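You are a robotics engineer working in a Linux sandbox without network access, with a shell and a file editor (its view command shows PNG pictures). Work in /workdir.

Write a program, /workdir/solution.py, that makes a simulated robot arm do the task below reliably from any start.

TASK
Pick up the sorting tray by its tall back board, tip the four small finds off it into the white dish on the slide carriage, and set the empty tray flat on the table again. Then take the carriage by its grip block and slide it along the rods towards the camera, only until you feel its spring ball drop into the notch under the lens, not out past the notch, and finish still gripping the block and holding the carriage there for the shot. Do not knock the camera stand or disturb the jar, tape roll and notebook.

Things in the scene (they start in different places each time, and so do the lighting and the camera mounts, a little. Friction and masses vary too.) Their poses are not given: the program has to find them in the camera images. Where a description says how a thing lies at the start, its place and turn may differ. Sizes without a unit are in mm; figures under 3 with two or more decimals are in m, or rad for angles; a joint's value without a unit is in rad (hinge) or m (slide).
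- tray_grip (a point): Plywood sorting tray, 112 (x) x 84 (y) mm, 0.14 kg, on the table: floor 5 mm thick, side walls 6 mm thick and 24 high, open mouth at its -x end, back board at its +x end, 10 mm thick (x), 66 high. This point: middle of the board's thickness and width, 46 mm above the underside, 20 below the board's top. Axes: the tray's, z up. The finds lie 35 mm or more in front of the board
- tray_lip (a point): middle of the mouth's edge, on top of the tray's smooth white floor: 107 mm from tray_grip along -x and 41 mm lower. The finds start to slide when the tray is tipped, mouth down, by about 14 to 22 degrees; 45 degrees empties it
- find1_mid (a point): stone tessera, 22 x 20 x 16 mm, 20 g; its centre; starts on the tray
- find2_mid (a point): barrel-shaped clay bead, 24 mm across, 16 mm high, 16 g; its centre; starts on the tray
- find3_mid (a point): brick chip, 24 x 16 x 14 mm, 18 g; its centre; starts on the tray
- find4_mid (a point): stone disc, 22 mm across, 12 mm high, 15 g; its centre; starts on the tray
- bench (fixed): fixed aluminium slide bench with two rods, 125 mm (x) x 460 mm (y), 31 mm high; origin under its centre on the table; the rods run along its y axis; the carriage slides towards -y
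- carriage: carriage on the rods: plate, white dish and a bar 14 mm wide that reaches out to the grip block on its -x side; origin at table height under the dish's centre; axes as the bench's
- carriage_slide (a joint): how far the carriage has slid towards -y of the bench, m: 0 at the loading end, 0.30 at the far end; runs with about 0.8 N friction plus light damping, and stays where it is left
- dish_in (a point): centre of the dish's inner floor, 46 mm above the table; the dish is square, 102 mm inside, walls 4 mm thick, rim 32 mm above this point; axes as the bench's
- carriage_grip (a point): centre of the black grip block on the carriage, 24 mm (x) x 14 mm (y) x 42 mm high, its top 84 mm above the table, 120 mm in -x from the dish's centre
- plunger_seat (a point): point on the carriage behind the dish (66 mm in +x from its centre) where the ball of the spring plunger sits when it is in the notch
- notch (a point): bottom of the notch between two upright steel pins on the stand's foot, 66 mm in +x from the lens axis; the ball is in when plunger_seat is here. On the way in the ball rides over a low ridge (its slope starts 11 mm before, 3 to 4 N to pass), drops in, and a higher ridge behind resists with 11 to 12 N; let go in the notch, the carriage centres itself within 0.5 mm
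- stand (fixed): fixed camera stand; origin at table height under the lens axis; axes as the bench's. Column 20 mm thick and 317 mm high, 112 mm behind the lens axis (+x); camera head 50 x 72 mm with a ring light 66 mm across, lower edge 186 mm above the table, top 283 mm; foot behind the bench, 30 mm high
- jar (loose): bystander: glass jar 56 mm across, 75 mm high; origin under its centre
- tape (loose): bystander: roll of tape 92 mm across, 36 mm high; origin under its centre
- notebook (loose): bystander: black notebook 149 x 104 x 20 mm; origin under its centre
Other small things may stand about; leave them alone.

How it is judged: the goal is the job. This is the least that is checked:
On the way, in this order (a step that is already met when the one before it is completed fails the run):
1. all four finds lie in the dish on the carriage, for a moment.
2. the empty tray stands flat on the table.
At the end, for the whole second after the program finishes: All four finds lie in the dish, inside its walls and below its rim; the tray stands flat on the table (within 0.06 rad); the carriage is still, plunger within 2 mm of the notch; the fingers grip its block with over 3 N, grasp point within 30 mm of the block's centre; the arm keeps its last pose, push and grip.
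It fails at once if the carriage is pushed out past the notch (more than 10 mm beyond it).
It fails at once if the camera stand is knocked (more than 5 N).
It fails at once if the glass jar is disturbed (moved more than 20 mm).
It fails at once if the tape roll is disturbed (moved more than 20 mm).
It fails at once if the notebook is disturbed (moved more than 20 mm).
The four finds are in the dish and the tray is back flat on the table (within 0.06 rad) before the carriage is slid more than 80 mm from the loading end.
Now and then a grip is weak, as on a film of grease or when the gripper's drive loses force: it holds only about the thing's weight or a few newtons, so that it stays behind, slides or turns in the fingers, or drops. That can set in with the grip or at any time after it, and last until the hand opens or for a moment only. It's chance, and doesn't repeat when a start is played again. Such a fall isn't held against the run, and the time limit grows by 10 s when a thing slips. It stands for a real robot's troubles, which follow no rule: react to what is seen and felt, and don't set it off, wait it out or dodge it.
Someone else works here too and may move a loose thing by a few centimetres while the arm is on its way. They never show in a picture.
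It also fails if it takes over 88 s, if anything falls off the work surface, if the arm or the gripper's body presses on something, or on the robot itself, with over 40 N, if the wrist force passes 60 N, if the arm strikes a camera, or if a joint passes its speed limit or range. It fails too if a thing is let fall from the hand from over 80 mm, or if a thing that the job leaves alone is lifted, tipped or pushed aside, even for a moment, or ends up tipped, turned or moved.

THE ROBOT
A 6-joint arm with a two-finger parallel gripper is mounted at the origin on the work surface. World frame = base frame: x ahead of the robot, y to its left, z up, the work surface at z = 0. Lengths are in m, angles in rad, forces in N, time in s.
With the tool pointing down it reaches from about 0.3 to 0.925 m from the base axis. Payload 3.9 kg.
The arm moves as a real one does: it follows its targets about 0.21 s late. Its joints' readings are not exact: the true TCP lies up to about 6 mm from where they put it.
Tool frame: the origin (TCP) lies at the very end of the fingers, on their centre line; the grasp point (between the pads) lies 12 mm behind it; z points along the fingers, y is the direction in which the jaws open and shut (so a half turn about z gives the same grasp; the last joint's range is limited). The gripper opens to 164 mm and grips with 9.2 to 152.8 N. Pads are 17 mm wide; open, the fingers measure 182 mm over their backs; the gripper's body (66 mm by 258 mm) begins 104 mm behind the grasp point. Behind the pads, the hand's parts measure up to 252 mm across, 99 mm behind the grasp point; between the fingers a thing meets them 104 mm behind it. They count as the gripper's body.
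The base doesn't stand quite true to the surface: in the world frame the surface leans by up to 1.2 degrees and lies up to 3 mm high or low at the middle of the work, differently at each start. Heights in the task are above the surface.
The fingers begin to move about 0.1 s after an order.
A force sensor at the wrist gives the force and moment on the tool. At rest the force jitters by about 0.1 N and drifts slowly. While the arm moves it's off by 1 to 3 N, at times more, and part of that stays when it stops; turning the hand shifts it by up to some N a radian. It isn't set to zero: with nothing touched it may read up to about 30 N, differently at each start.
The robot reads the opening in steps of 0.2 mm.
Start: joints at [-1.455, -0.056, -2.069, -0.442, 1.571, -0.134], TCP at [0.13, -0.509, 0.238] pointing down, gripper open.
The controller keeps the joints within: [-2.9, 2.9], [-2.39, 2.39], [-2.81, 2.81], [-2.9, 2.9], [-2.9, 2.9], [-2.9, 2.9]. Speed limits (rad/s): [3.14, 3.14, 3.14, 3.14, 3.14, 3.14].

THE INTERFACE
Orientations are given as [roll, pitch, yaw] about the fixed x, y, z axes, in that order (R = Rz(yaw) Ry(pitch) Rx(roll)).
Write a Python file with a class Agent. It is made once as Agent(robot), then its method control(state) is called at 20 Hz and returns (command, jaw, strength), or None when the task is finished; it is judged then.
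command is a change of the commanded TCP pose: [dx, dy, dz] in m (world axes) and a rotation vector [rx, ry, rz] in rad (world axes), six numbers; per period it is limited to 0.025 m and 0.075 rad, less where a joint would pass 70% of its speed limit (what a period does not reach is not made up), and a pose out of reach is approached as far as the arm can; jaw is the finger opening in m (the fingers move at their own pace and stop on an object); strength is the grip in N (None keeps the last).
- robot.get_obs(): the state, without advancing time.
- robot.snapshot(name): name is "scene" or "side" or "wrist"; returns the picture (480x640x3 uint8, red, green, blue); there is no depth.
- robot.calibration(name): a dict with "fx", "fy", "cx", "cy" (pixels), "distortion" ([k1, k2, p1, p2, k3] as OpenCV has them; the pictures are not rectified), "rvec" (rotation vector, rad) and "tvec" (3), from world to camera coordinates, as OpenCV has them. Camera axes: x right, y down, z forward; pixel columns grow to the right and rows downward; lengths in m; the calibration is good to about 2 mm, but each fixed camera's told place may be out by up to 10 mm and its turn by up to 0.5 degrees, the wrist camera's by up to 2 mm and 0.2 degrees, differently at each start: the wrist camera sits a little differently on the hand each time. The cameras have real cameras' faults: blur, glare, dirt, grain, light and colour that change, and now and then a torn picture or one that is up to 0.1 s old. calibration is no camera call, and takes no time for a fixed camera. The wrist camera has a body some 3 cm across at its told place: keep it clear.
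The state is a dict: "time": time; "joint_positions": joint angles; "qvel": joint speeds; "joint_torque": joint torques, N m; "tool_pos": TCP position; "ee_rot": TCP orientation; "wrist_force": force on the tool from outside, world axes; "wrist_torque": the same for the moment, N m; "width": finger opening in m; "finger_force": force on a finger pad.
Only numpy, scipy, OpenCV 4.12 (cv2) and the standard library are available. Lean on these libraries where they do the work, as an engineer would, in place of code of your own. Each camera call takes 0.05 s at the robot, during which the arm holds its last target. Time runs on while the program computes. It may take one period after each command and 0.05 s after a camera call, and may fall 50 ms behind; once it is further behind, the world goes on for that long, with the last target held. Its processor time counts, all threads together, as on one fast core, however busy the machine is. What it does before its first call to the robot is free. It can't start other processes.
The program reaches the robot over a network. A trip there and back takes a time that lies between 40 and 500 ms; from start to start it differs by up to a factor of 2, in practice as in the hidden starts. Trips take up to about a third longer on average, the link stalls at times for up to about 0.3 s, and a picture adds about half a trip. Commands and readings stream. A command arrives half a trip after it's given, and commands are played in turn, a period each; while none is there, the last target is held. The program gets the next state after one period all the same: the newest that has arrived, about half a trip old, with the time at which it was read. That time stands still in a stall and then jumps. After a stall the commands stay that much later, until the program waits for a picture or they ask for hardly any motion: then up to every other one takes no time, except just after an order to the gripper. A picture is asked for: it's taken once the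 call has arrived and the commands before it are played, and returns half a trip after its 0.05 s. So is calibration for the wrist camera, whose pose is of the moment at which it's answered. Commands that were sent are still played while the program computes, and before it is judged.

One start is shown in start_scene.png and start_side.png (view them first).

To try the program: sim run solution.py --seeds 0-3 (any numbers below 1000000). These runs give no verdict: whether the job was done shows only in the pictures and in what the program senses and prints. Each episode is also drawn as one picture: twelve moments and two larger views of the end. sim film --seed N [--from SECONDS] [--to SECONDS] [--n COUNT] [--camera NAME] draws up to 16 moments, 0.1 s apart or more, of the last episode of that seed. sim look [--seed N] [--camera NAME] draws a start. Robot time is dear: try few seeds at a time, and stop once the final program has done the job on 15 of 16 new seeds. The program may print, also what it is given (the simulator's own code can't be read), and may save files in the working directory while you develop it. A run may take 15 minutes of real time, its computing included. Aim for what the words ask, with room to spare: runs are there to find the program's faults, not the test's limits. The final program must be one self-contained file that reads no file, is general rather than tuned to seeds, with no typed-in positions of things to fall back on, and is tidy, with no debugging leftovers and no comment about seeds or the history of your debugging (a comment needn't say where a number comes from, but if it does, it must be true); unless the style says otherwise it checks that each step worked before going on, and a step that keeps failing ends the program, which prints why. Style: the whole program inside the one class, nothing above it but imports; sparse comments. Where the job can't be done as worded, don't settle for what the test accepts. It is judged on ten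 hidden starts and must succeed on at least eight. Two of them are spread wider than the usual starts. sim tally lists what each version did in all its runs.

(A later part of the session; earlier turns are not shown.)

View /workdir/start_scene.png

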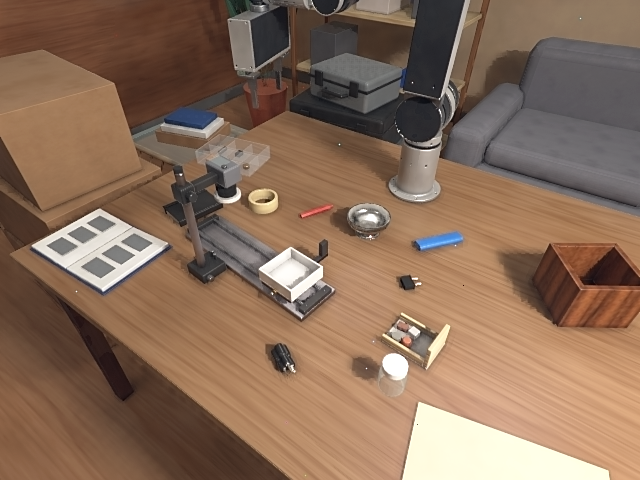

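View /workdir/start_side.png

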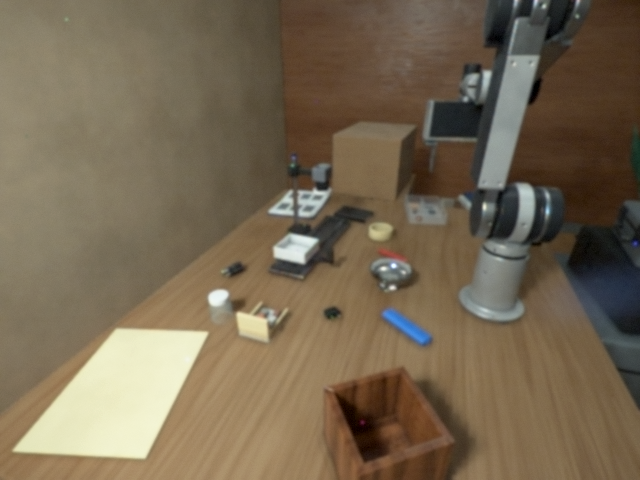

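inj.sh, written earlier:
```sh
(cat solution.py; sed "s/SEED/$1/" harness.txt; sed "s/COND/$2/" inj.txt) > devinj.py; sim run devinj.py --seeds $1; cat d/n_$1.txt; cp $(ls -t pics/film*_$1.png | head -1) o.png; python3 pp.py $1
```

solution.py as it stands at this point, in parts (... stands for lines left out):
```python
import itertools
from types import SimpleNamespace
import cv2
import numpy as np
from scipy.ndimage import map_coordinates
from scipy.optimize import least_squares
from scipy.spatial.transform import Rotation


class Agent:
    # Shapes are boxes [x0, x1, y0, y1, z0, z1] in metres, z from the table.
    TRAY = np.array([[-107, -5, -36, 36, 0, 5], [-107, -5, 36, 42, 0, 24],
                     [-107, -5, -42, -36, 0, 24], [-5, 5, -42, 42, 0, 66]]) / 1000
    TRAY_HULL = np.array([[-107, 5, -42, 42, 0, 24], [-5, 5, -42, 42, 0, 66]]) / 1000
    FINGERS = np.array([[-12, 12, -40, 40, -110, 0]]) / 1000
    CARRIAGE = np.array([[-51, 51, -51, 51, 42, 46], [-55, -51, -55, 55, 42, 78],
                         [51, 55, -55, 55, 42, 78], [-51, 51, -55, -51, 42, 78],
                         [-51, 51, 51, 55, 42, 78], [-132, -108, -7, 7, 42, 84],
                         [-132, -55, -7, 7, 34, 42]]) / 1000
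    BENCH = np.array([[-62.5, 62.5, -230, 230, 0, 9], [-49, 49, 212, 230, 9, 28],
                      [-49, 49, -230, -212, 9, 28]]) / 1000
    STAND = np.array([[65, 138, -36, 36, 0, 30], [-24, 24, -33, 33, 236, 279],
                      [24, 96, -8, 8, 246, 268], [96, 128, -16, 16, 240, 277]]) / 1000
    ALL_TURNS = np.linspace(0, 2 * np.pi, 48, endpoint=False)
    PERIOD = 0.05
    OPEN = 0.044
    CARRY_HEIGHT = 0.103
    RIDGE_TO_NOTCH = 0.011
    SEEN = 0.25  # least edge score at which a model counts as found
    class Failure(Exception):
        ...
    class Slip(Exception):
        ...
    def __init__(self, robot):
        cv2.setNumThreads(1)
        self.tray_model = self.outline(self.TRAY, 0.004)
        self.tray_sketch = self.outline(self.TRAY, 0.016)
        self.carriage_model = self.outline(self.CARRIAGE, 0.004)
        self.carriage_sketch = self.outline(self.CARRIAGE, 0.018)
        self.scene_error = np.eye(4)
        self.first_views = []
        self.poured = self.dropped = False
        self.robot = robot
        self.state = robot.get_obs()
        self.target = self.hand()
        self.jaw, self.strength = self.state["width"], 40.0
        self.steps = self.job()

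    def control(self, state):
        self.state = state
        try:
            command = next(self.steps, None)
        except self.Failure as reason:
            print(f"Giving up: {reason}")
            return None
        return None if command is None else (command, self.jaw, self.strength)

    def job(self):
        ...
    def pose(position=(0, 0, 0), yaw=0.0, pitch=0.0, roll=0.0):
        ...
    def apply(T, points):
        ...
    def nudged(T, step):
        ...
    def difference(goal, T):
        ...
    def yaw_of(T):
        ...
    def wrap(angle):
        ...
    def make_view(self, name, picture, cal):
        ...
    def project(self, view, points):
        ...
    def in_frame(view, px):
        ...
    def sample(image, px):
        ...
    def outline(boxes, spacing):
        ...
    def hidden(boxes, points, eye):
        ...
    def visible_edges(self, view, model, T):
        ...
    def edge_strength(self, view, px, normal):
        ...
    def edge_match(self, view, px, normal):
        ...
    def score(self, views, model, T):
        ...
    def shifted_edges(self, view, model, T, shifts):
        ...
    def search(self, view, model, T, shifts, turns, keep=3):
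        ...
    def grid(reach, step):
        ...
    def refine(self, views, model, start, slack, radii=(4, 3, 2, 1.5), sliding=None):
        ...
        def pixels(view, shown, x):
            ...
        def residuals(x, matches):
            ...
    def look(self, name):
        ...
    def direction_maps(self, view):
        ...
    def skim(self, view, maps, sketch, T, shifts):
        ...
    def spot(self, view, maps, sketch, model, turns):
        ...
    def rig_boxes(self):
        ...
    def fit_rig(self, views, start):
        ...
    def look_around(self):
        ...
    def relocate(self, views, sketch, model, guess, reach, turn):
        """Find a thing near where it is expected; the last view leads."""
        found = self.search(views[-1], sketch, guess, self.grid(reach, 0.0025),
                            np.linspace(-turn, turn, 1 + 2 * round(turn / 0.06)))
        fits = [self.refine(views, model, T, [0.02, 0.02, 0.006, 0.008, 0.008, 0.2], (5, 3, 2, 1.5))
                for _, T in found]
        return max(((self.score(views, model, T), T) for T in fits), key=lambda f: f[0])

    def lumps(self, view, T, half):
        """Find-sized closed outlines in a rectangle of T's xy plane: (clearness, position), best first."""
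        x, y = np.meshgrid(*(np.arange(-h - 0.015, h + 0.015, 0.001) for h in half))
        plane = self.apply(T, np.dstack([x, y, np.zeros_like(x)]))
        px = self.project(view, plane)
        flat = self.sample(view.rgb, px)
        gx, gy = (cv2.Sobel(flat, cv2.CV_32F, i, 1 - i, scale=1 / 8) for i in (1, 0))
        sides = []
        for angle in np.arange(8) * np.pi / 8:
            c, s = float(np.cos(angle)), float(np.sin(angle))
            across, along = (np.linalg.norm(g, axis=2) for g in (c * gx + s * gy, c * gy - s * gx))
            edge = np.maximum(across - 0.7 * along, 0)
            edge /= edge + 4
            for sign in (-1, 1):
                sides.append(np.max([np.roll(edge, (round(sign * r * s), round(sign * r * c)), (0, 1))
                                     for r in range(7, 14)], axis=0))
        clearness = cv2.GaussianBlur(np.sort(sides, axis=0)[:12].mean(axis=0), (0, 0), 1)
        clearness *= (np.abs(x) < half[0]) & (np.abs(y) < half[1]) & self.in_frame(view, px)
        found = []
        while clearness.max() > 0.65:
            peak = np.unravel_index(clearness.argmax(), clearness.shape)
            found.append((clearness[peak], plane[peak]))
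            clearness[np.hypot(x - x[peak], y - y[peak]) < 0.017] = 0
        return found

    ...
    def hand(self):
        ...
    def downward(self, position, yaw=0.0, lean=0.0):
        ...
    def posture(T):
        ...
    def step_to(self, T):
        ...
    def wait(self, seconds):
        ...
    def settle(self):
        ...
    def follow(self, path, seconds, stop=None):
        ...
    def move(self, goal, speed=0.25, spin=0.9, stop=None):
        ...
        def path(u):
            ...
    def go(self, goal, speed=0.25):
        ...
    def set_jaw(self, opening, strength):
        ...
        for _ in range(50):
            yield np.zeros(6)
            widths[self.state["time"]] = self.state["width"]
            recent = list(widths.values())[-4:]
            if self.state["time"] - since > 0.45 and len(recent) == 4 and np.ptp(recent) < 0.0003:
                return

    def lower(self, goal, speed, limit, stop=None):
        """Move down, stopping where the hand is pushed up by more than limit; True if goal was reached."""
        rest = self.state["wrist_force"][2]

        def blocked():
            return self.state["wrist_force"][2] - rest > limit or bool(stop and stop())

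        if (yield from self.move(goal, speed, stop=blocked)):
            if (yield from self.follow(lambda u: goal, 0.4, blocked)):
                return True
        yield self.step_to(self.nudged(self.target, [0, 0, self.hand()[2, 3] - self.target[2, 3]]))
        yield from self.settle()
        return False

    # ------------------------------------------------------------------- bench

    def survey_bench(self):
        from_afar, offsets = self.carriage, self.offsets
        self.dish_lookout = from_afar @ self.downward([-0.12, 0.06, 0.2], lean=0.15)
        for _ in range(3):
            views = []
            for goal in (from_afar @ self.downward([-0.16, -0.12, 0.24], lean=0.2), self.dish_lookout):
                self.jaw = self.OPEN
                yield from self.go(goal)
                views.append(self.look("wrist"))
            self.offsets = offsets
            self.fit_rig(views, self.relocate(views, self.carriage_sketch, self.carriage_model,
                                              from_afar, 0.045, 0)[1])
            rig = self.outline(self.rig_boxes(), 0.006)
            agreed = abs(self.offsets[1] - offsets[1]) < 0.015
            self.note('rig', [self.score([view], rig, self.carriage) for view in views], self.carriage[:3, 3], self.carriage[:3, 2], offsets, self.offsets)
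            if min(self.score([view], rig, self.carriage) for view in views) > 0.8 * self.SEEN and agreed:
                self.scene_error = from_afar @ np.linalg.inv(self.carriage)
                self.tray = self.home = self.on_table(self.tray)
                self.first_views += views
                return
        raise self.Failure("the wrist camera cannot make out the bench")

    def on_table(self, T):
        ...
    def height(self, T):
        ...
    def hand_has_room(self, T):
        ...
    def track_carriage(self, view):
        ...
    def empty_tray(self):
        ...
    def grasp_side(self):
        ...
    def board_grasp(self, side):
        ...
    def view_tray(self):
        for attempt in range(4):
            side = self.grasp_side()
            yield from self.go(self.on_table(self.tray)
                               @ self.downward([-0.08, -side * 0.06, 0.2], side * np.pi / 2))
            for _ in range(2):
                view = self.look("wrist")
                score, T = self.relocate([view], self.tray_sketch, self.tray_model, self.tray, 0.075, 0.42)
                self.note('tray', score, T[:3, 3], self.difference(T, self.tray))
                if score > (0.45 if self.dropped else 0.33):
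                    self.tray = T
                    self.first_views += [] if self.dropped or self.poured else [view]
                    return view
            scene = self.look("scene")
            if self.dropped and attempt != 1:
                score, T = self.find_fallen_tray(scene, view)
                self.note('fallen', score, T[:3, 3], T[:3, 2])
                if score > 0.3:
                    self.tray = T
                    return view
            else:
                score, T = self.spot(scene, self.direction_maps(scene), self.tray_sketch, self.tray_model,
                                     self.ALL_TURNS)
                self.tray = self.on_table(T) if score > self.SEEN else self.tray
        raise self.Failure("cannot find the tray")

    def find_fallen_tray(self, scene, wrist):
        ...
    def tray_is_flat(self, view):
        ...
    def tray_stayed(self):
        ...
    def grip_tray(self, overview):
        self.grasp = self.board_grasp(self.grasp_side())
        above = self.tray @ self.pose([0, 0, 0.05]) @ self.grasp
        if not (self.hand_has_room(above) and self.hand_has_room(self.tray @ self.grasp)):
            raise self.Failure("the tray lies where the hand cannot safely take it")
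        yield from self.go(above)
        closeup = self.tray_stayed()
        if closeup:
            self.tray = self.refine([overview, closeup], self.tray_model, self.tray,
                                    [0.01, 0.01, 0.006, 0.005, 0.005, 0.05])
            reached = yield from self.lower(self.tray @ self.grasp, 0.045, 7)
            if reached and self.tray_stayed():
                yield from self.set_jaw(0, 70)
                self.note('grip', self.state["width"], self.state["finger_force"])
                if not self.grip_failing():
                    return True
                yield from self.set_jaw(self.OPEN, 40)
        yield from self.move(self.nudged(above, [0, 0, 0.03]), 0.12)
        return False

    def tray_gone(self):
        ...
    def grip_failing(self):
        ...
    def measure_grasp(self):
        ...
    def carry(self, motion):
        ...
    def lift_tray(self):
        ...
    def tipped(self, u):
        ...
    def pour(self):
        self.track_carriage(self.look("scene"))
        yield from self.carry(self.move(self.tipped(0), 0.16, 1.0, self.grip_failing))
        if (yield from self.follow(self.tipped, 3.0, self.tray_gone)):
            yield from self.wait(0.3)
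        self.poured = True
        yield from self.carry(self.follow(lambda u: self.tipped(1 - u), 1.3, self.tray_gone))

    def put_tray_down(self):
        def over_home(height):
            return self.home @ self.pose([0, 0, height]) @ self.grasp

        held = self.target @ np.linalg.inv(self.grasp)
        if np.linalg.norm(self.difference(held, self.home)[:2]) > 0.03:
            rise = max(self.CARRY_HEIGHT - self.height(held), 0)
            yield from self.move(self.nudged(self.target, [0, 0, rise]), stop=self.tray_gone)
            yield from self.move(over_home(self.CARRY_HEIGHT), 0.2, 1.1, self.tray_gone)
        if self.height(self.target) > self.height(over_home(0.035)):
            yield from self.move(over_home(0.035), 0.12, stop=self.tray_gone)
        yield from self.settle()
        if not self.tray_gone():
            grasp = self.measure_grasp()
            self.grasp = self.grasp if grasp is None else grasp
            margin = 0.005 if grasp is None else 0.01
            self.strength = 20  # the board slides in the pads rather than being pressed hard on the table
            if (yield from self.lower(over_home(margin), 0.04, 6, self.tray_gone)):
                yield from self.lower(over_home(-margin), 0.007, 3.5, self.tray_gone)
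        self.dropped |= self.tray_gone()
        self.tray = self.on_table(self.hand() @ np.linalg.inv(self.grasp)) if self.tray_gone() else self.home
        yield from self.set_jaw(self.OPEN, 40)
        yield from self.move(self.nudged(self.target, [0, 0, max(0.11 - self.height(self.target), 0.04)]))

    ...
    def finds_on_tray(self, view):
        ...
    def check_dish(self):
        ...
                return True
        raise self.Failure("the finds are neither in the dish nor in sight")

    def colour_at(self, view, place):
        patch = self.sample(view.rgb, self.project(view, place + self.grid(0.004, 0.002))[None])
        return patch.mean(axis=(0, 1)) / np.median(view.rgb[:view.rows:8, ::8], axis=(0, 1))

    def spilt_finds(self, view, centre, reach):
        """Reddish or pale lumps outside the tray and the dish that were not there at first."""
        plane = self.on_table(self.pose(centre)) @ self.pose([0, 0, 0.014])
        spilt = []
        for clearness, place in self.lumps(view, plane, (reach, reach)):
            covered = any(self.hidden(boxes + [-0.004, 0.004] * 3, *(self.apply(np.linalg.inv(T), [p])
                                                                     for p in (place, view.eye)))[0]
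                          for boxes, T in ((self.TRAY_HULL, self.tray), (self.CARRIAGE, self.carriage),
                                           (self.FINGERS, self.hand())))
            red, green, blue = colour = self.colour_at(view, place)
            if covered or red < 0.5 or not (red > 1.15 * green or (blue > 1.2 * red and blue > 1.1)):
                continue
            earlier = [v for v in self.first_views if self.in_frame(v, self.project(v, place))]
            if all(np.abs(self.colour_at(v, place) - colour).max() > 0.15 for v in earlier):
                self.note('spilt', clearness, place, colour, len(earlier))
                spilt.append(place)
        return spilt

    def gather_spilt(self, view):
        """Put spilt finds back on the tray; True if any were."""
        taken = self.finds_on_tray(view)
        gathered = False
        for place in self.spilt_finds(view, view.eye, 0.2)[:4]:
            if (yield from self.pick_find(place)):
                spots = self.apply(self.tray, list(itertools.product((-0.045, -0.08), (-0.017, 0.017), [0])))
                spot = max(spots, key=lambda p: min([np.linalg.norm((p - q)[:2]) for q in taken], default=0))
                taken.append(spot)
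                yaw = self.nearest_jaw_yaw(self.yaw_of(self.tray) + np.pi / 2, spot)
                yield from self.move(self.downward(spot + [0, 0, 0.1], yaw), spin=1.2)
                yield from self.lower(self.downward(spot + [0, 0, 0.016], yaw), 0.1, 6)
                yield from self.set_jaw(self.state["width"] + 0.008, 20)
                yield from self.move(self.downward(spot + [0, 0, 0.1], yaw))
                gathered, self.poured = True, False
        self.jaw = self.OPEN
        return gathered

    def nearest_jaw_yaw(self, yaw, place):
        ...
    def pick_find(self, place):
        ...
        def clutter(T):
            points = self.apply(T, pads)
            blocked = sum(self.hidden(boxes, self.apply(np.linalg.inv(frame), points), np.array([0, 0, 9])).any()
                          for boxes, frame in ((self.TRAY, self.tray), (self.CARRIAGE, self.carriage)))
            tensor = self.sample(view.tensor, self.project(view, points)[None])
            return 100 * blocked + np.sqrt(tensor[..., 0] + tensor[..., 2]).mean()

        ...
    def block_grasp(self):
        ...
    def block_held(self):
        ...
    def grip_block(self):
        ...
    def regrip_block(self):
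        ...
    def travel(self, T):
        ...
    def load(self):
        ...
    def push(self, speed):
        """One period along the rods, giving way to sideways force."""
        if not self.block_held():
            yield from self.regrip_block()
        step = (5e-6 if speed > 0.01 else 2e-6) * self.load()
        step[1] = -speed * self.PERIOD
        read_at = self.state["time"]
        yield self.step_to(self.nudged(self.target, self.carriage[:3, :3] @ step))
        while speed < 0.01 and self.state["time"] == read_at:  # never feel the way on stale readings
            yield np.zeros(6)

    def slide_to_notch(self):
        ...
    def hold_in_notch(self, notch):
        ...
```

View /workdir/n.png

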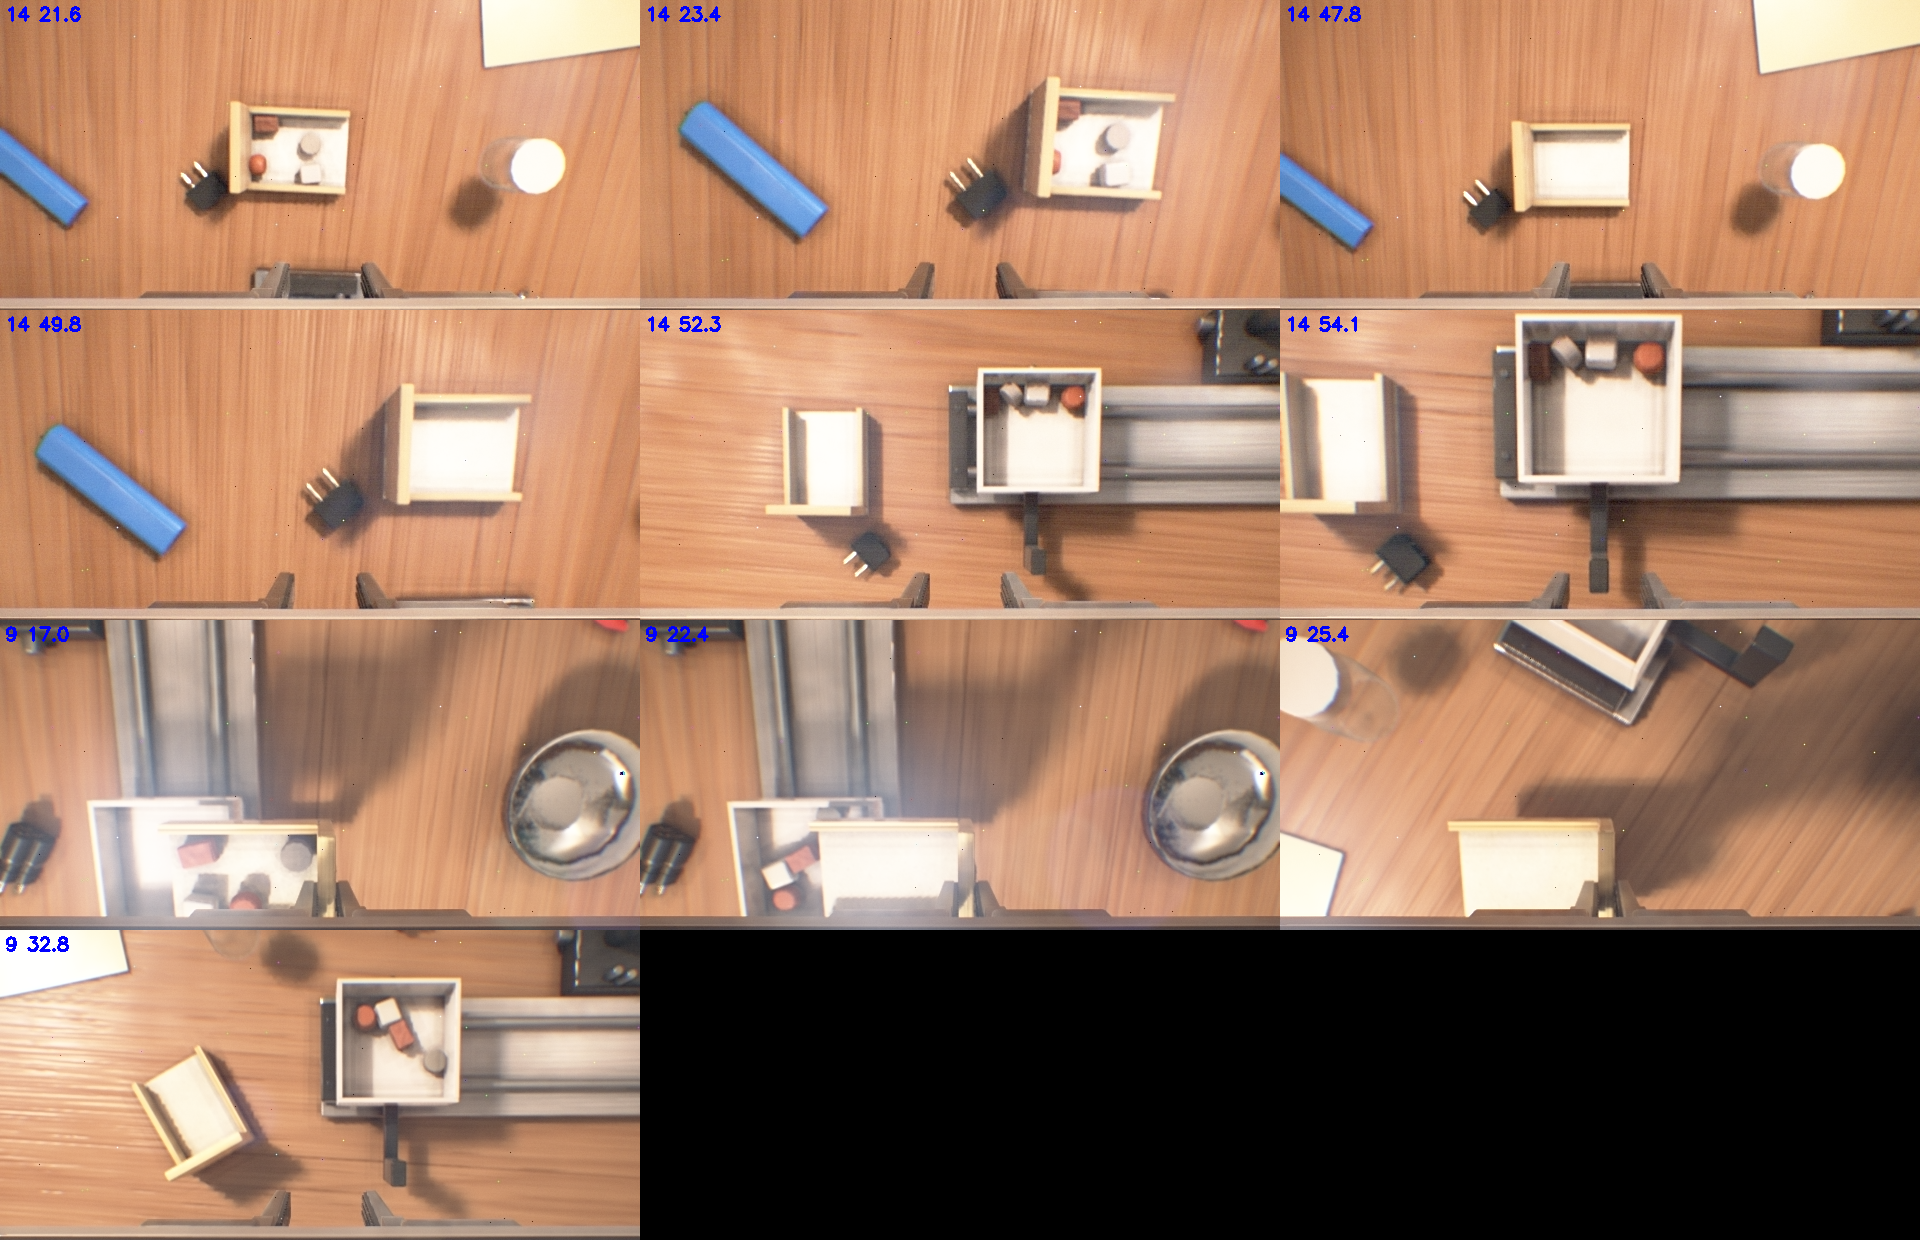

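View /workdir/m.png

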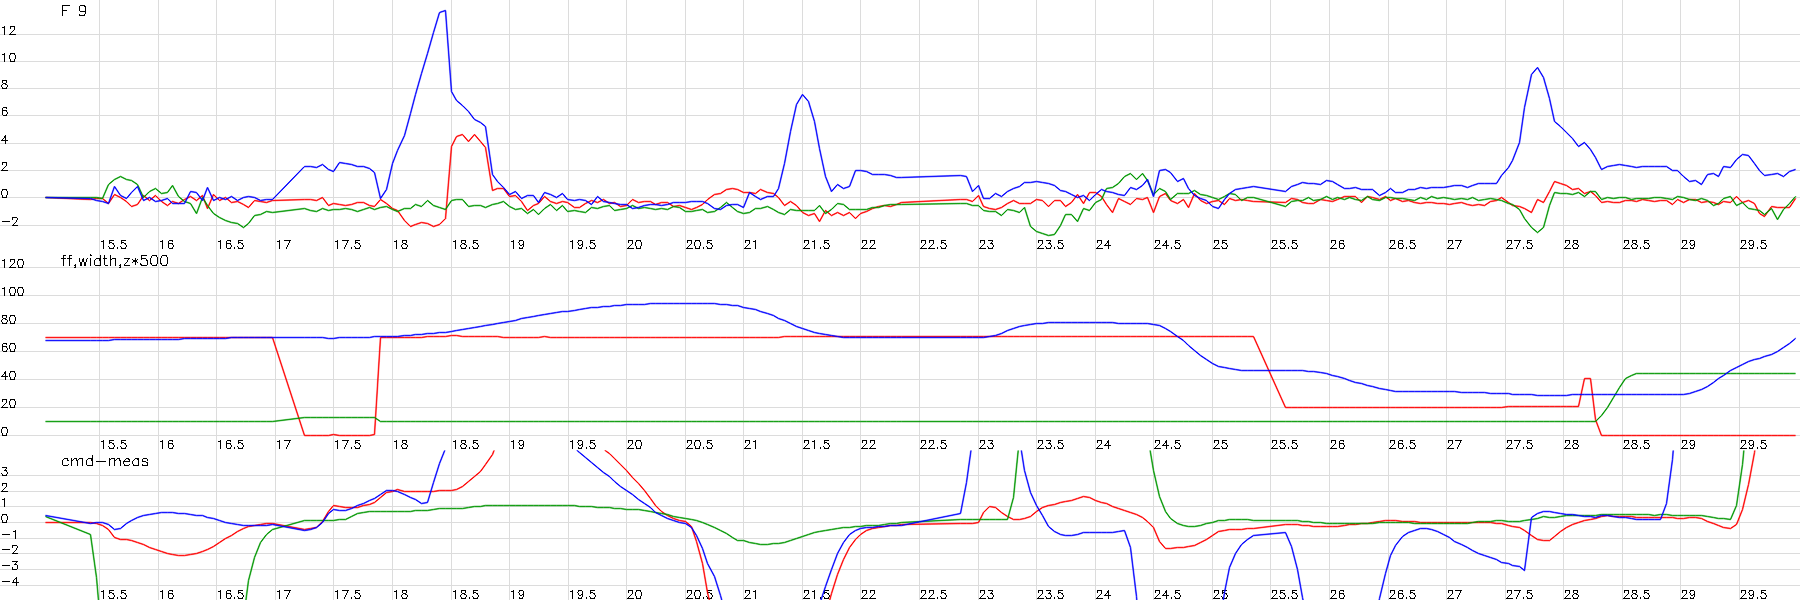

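```bash
cd /workdir; cat > ed.py <<'E'
s=open('solution.py').read()
def rep(a,b,new):
    global s
    i=s.index(a); j=s.index(b,i) if b else len(s); s=s[:i]+new+s[j:]
def sub(a,b):
    global s
    assert a in s,a
    s=s.replace(a,b)
def save(): open('solution.py','w').write(s)
E
python3 - <<'E'
from ed import *
sub('''        self.state = state
        try:''','''        self.stale = self.stale + 1 if state["time"] == self.state["time"] else 0
        self.state = state
        try:''')
sub("        self.poured = self.dropped = False\n","        self.poured = self.dropped = False\n        self.stale = 0\n")
sub('''        read_at = self.state["time"]
        yield self.step_to(self.nudged(self.target, self.carriage[:3, :3] @ step))
        while speed < 0.01 and self.state["time"] == read_at:  # never feel the way on stale readings
            yield np.zeros(6)
''','''        yield from self.feeling([self.step_to(self.nudged(self.target, self.carriage[:3, :3] @ step))])
''')
sub("    def lower(",'''    def feeling(self, commands):
        """Pass commands on, but pause while the link brings no new readings."""
        for command in commands:
            yield command
            while self.stale:
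                yield np.zeros(6)

    def lower(''')
sub('''        if (yield from self.move(goal, speed, stop=blocked)):
            if (yield from self.follow(lambda u: goal, 0.4, blocked)):
                return True
''','''        yield from self.feeling(self.move(goal, speed, stop=blocked))
        if (yield from self.follow(lambda u: goal, 0.4, blocked)):
            return True
''')
rep("        if (yield from self.follow(self.tipped, 3.0","    def put_tray_down(",'''        rest, relief = self.state["wrist_force"][2], 0.0

        def clear_of_rim(u):
            nonlocal relief
            if self.state["wrist_force"][2] - rest > 6:
                relief = min(relief + 0.0015, 0.02)
            return self.nudged(self.tipped(u), [0, 0, relief])

        self.poured = yield from self.follow(clear_of_rim, 3.0, self.tray_gone)
        yield from self.wait(0.3)
        yield from self.carry(self.follow(lambda u: clear_of_rim(1 - u), 1.3, self.tray_gone))

''')
sub("self.strength = 20  #","self.strength = 15  #")
sub("over_home(-margin), 0.007","over_home(-margin), 0.006")
sub('''        yield from self.set_jaw(self.OPEN, 40)
        yield from self.move(self.nudged(self.target, [0, 0, max''','''        yield from self.set_jaw(self.OPEN, 15)
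        yield from self.move(self.nudged(self.target, [0, 0, max''')
sub("self.first_views += views","self.first_views += [(view, self.tray) for view in views]")
sub("[] if self.dropped or self.poured else [view]","[] if self.dropped or self.poured else [(view, T)]")
rep("    def spilt_finds(","    def gather_spilt(",'''    def behind(self, boxes, T, places, eye):
        inverse = np.linalg.inv(T)
        return self.hidden(boxes, self.apply(inverse, places), self.apply(inverse, eye)).any()

    def spilt_finds(self, view, centre, reach):
        """Reddish or pale lumps outside the tray and the dish that were not there at first."""
        spilt = []
        plane = self.on_table(self.pose(centre)) @ self.pose([0, 0, 0.014])
        covers = ((self.TRAY_HULL, self.tray), (self.CARRIAGE, self.carriage), (self.FINGERS, self.hand()))
        for _, place in self.lumps(view, plane, (reach, reach)):
            red, green, blue = self.colour_at(view, place)
            coloured = red > 0.5 and (red > 1.15 * green or blue > max(1.2 * red, 1.1))
            if not coloured or any(self.behind(*cover, [place], view.eye) for cover in covers):
                continue
            if not any(self.lumps(first, self.pose(place), (0.012, 0.012), 0.58)
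                       for first, tray in self.first_views
                       if not self.behind(self.TRAY_HULL, tray, [place], first.eye)):
                self.note('spilt', _, place, red, green, blue)
                spilt.append(place)
        return spilt

''')
sub("def lumps(self, view, T, half):","def lumps(self, view, T, half, least=0.65):")
sub("clearness.max() > 0.65","clearness.max() > least")
sub("[[-107, 5, -42, 42, 0, 24], [-5, 5, -42, 42, 0, 66]]","[[-107, 9, -46, 46, 0, 26], [-9, 9, -46, 46, 0, 70]]")
rep("            blocked = sum(self.hidden","            tensor = self.sample(view.tensor, self.project(view, points)",'''            blocked = any(self.behind(boxes, frame, points, ground + [0, 0, 9])
                          for boxes, frame in ((self.TRAY, self.tray), (self.CARRIAGE, self.carriage)))
''')
save()
E
bash inj.sh 10 "st['tool_pos'][2]>0.15"; cp o.png o1.png;  bash inj.sh 15 "st['tool_pos'][2]>0.1 and abs(st['tool_pos'][1]-s.tipped(0)[1,3])<0.19"
```

View /workdir/o1.png

View /workdir/n.png

```text
seed 10: ran (86.23 s, 5.92 s of it while the program computed)
  peaks (forces smoothed over 0.04 s; joint_speed as a share of its limit): {'wrist_N': 21.52, 'joint_speed': 0.53}
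  printed:
    The tray is held too weakly
    inject 30.0333
    The tray left the fingers
    The carriage is held in the notch
seed 10 drawn, picture: /workdir/pics/film_19_10.png
1 run
6.3 rig [0.507  0.5029] [0.5673 0.1021 0.0053] [0.0146 0.0025 0.9999] [-0.1461 -0.2385] [-0.1474 -0.2425]
8.2 tray 0.6049 [0.5539 0.3261 0.0084] [ 0.0028 -0.0098  0.0034  0.0026  0.0004  0.0033]
8.2 flat 0.0075 0.0033
9.9 stayed 0.5846 [-0.0002 -0.0004 -0.0017  0.0041 -0.0023 -0.0029]
11.8 stayed 0.5214 [-0.0007 -0.0002 -0.0006  0.0053 -0.0033 -0.0047]
12.6 grip 0.0096 69.9967
13.3 held [0.5292 0.4677] [-0.0002  0.0008 -0.0023  0.0146 -0.01   -0.0022]
18.3 tray 0.5956 [0.5537 0.3261 0.0084] [-0.0003  0.0001  0.0012  0.0005 -0.0005 -0.0005]
18.3 flat 0.0117 0.003
20.0 stayed 0.5884 [ 0.0001 -0.0001 -0.0018  0.0031 -0.0014  0.0009]
21.8 stayed 0.5222 [-0.0006 -0.     -0.0006  0.0059 -0.0036 -0.0039]
22.6 grip 0.0096 69.9969
23.6 held [0.5123 0.4417] [-0.0007  0.0004 -0.0008  0.0172 -0.0124 -0.0034]
25.1 held [0.5104 0.4555] [-0.0012  0.0005 -0.0022  0.0128 -0.0081 -0.0017]
25.1 track 0.3235 0.3226 -0.0005
28.5 held [0.4187 0.4008] [ 0.0002  0.0001 -0.0013 -0.0142 -0.003   0.0021]
37.5 tray 0.4017 [0.4337 0.1145 0.0146] [-0.0281  0.0032  0.0077  0.0017  0.0031  0.0064]
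37.5 tray 0.4043 [0.4338 0.1146 0.015 ] [-0.028   0.0033  0.0081  0.0016  0.003   0.0068]
37.5 fallen 0.5223 [0.4509 0.1092 0.0909] [ 0.1113 -0.0159  0.9937]
37.5 flat 0.1011 0.0852
41.1 stayed 0.5592 [ 0.      0.0011  0.001   0.0099 -0.0002 -0.0007]
42.9 stayed 0.4887 [ 0.0003  0.0008  0.0006  0.0106 -0.001  -0.0023]
43.8 grip 0.0096 69.9961
44.7 held [0.4973 0.4965] [-0.0003  0.001  -0.0004  0.0184 -0.0007 -0.0012]
45.8 held [0.4836 0.4842] [-0.0002  0.0009 -0.0008  0.0164 -0.0018  0.001 ]
45.8 track 0.4561 0.4561 0.0
47.0 held [0.4804 0.4799] [-0.0003  0.0011 -0.001   0.0176 -0.0007 -0.0001]
52.4 held [0.4857 0.4865] [-0.0003  0.0011 -0.0008  0.0163 -0.001   0.0008]
57.3 held [0.5001 0.4995] [-0.0004 -0.0011  0.     -0.004   0.0048 -0.0006]
66.5 tray 0.6027 [0.5522 0.3242 0.0082] [-0.0017 -0.0019  0.0011  0.0007 -0.0002  0.1029]
66.5 flat 0.007 0.0035
66.5 on tray []
66.5 on tray []
68.6 track 0.5745 0.5676 0.0005
68.6 dish 6.0
68.6 on tray []
70.3 track 0.5875 0.5875 0.0
84.1 notch 0.0032 0.0108 0.9798
84.9 held 0.0001 [-8.4484  3.5487 19.4058] 13.9959
seed 15: ran (68.75 s, 6.52 s of it while the program computed)
  peaks (forces smoothed over 0.04 s; joint_speed as a share of its limit): {'wrist_N': 37.05, 'joint_speed': 0.58}
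  printed:
    inject 16.15
    The tray is held too weakly
    The tray shifted in the fingers
    Giving up: could not empty the tray and stand it flat
seed 15 drawn, picture: /workdir/pics/film_20_15.png
1 run
6.4 rig [0.5086 0.4782] [0.6044 0.0219 0.0033] [ 0.0025 -0.0077  1.    ] [-0.146  -0.2385] [-0.1461 -0.2431]
8.0 tray 0.5588 [0.492  0.2739 0.0087] [ 0.0034 -0.0048  0.0031  0.0018 -0.0019 -0.0332]
8.0 flat 0.018 0.0043
9.8 stayed 0.5252 [ 0.0004  0.0005 -0.0007  0.0025 -0.0041 -0.0017]
11.6 stayed 0.5026 [ 0.0001  0.0001 -0.0003  0.0014 -0.0058  0.    ]
12.5 grip 0.0096 69.9994
13.4 held [0.5027 0.4546] [ 0.0004  0.001  -0.0002  0.0015 -0.0205 -0.0017]
15.0 held [0.4975 0.4954] [ 0.0002  0.0005 -0.0009 -0.0005 -0.0147  0.0007]
15.0 track 0.5494 0.5494 0.0
20.1 tray 0.4895 [0.4778 0.1684 0.0144] [-0.0079  0.0488  0.01   -0.0013 -0.0014 -0.2799]
20.1 flat 0.025 0.011
20.1 on tray [0.8743 0.8665 0.8062 0.668 ]
22.0 stayed 0.3698 [-0.0001  0.0059  0.0118  0.0001 -0.0042 -0.0378]
23.8 stayed 0.3082 [ 0.0058 -0.0031  0.0041  0.0013 -0.0029 -0.0361]
24.7 grip 0.0137 66.0773
27.4 tray 0.4533 [0.4872 0.1601 0.0259] [ 0.0091 -0.0084  0.0108 -0.0037 -0.0058  0.0138]
27.4 flat 0.0589 0.0174
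27.4 on tray [0.8835 0.8602 0.8146 0.7023 0.6696]
29.2 stayed 0.3923 [ 0.0004  0.0066  0.0113 -0.0013 -0.0044 -0.0401]
31.1 stayed 0.3347 [-0.0007  0.0073  0.0047  0.0011 -0.0031 -0.0385]
31.1 stayed 0.3346 [-0.0009  0.0074  0.0037  0.0013 -0.003  -0.0378]
33.6 tray 0.4534 [0.4873 0.1595 0.0248] [-0.0005 -0.0004 -0.0032  0.0003 -0.0039  0.0031]
33.6 flat 0.049 0.0164
33.6 on tray [0.8756 0.8654 0.8099 0.7083 0.6522]
35.5 stayed 0.3829 [-0.      0.0071  0.0113 -0.0014 -0.0032 -0.0395]
35.5 stayed 0.3892 [ 0.      0.007   0.0105 -0.0013 -0.0036 -0.04  ]
37.6 stayed 0.334 [-0.0008  0.0075  0.0053  0.001  -0.0033 -0.038 ]
37.6 stayed 0.3353 [-0.0008  0.0074  0.0053  0.0002 -0.0035 -0.0382]
40.2 tray 0.4629 [0.4875 0.1595 0.0235] [-0.0002  0.0001 -0.0019 -0.0005 -0.0034  0.002 ]
40.2 flat 0.0528 0.0156
40.2 on tray [0.876  0.8624 0.8119 0.6621 0.6598]
42.0 stayed 0.4015 [ 0.      0.0066  0.0127 -0.0021 -0.0053 -0.0363]
43.8 stayed 0.3352 [-0.0009  0.0072  0.0053  0.0012 -0.0035 -0.0366]
43.8 stayed 0.3366 [-0.0008  0.0071  0.0055  0.0013 -0.0037 -0.0363]
46.3 tray 0.4653 [0.4875 0.1595 0.0226] [-0.0003 -0.0001 -0.0019 -0.0007 -0.0031  0.0038]
46.3 flat 0.0527 0.0154
46.3 on tray [0.8733 0.8649 0.8088 0.6845 0.6642]
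48.2 stayed 0.4022 [-0.0002  0.0067  0.0122 -0.0014 -0.0048 -0.0355]
50.0 stayed 0.3394 [-0.001   0.0071  0.0056  0.     -0.0036 -0.0354]
50.0 stayed 0.3402 [-0.0009  0.007   0.0055  0.     -0.0035 -0.0358]
52.5 tray 0.4667 [0.4877 0.1594 0.0221] [-0.0003 -0.0001 -0.0016 -0.0009 -0.0027  0.0022]
52.5 flat 0.0546 0.0153
52.5 on tray [0.8755 0.863  0.8078 0.6819 0.6654]
54.4 stayed 0.4033 [-0.0003  0.0066  0.0123 -0.003  -0.0039 -0.0338]
56.2 stayed 0.3402 [-0.001   0.007   0.0056 -0.0001 -0.0034 -0.0339]
56.2 stayed 0.3408 [-0.001   0.0069  0.0055 -0.0001 -0.0035 -0.0336]
58.7 tray 0.4687 [0.4878 0.1593 0.0215] [-0.0003 -0.0001 -0.0017 -0.0014 -0.0024  0.0033]
58.7 flat 0.0572 0.0146
58.7 on tray [0.878  0.8645 0.807  0.6865 0.6643]
60.5 stayed 0.404 [-0.0004  0.0065  0.0123 -0.003  -0.004  -0.0323]
62.3 stayed 0.3424 [-0.0011  0.0069  0.0057  0.     -0.0032 -0.0337]
63.2 grip 0.0118 65.0022
64.2 held [0.3914 0.2859] [ 0.0039  0.0019  0.0064 -0.0127 -0.0109 -0.0121]
64.2 held [0.3936 0.3481] [ 0.004   0.0019  0.0062 -0.0125 -0.0115 -0.012 ]
64.8 held [0.3884 0.4046] [-0.0001  0.0002  0.0001  0.0002 -0.0002 -0.0031]
```

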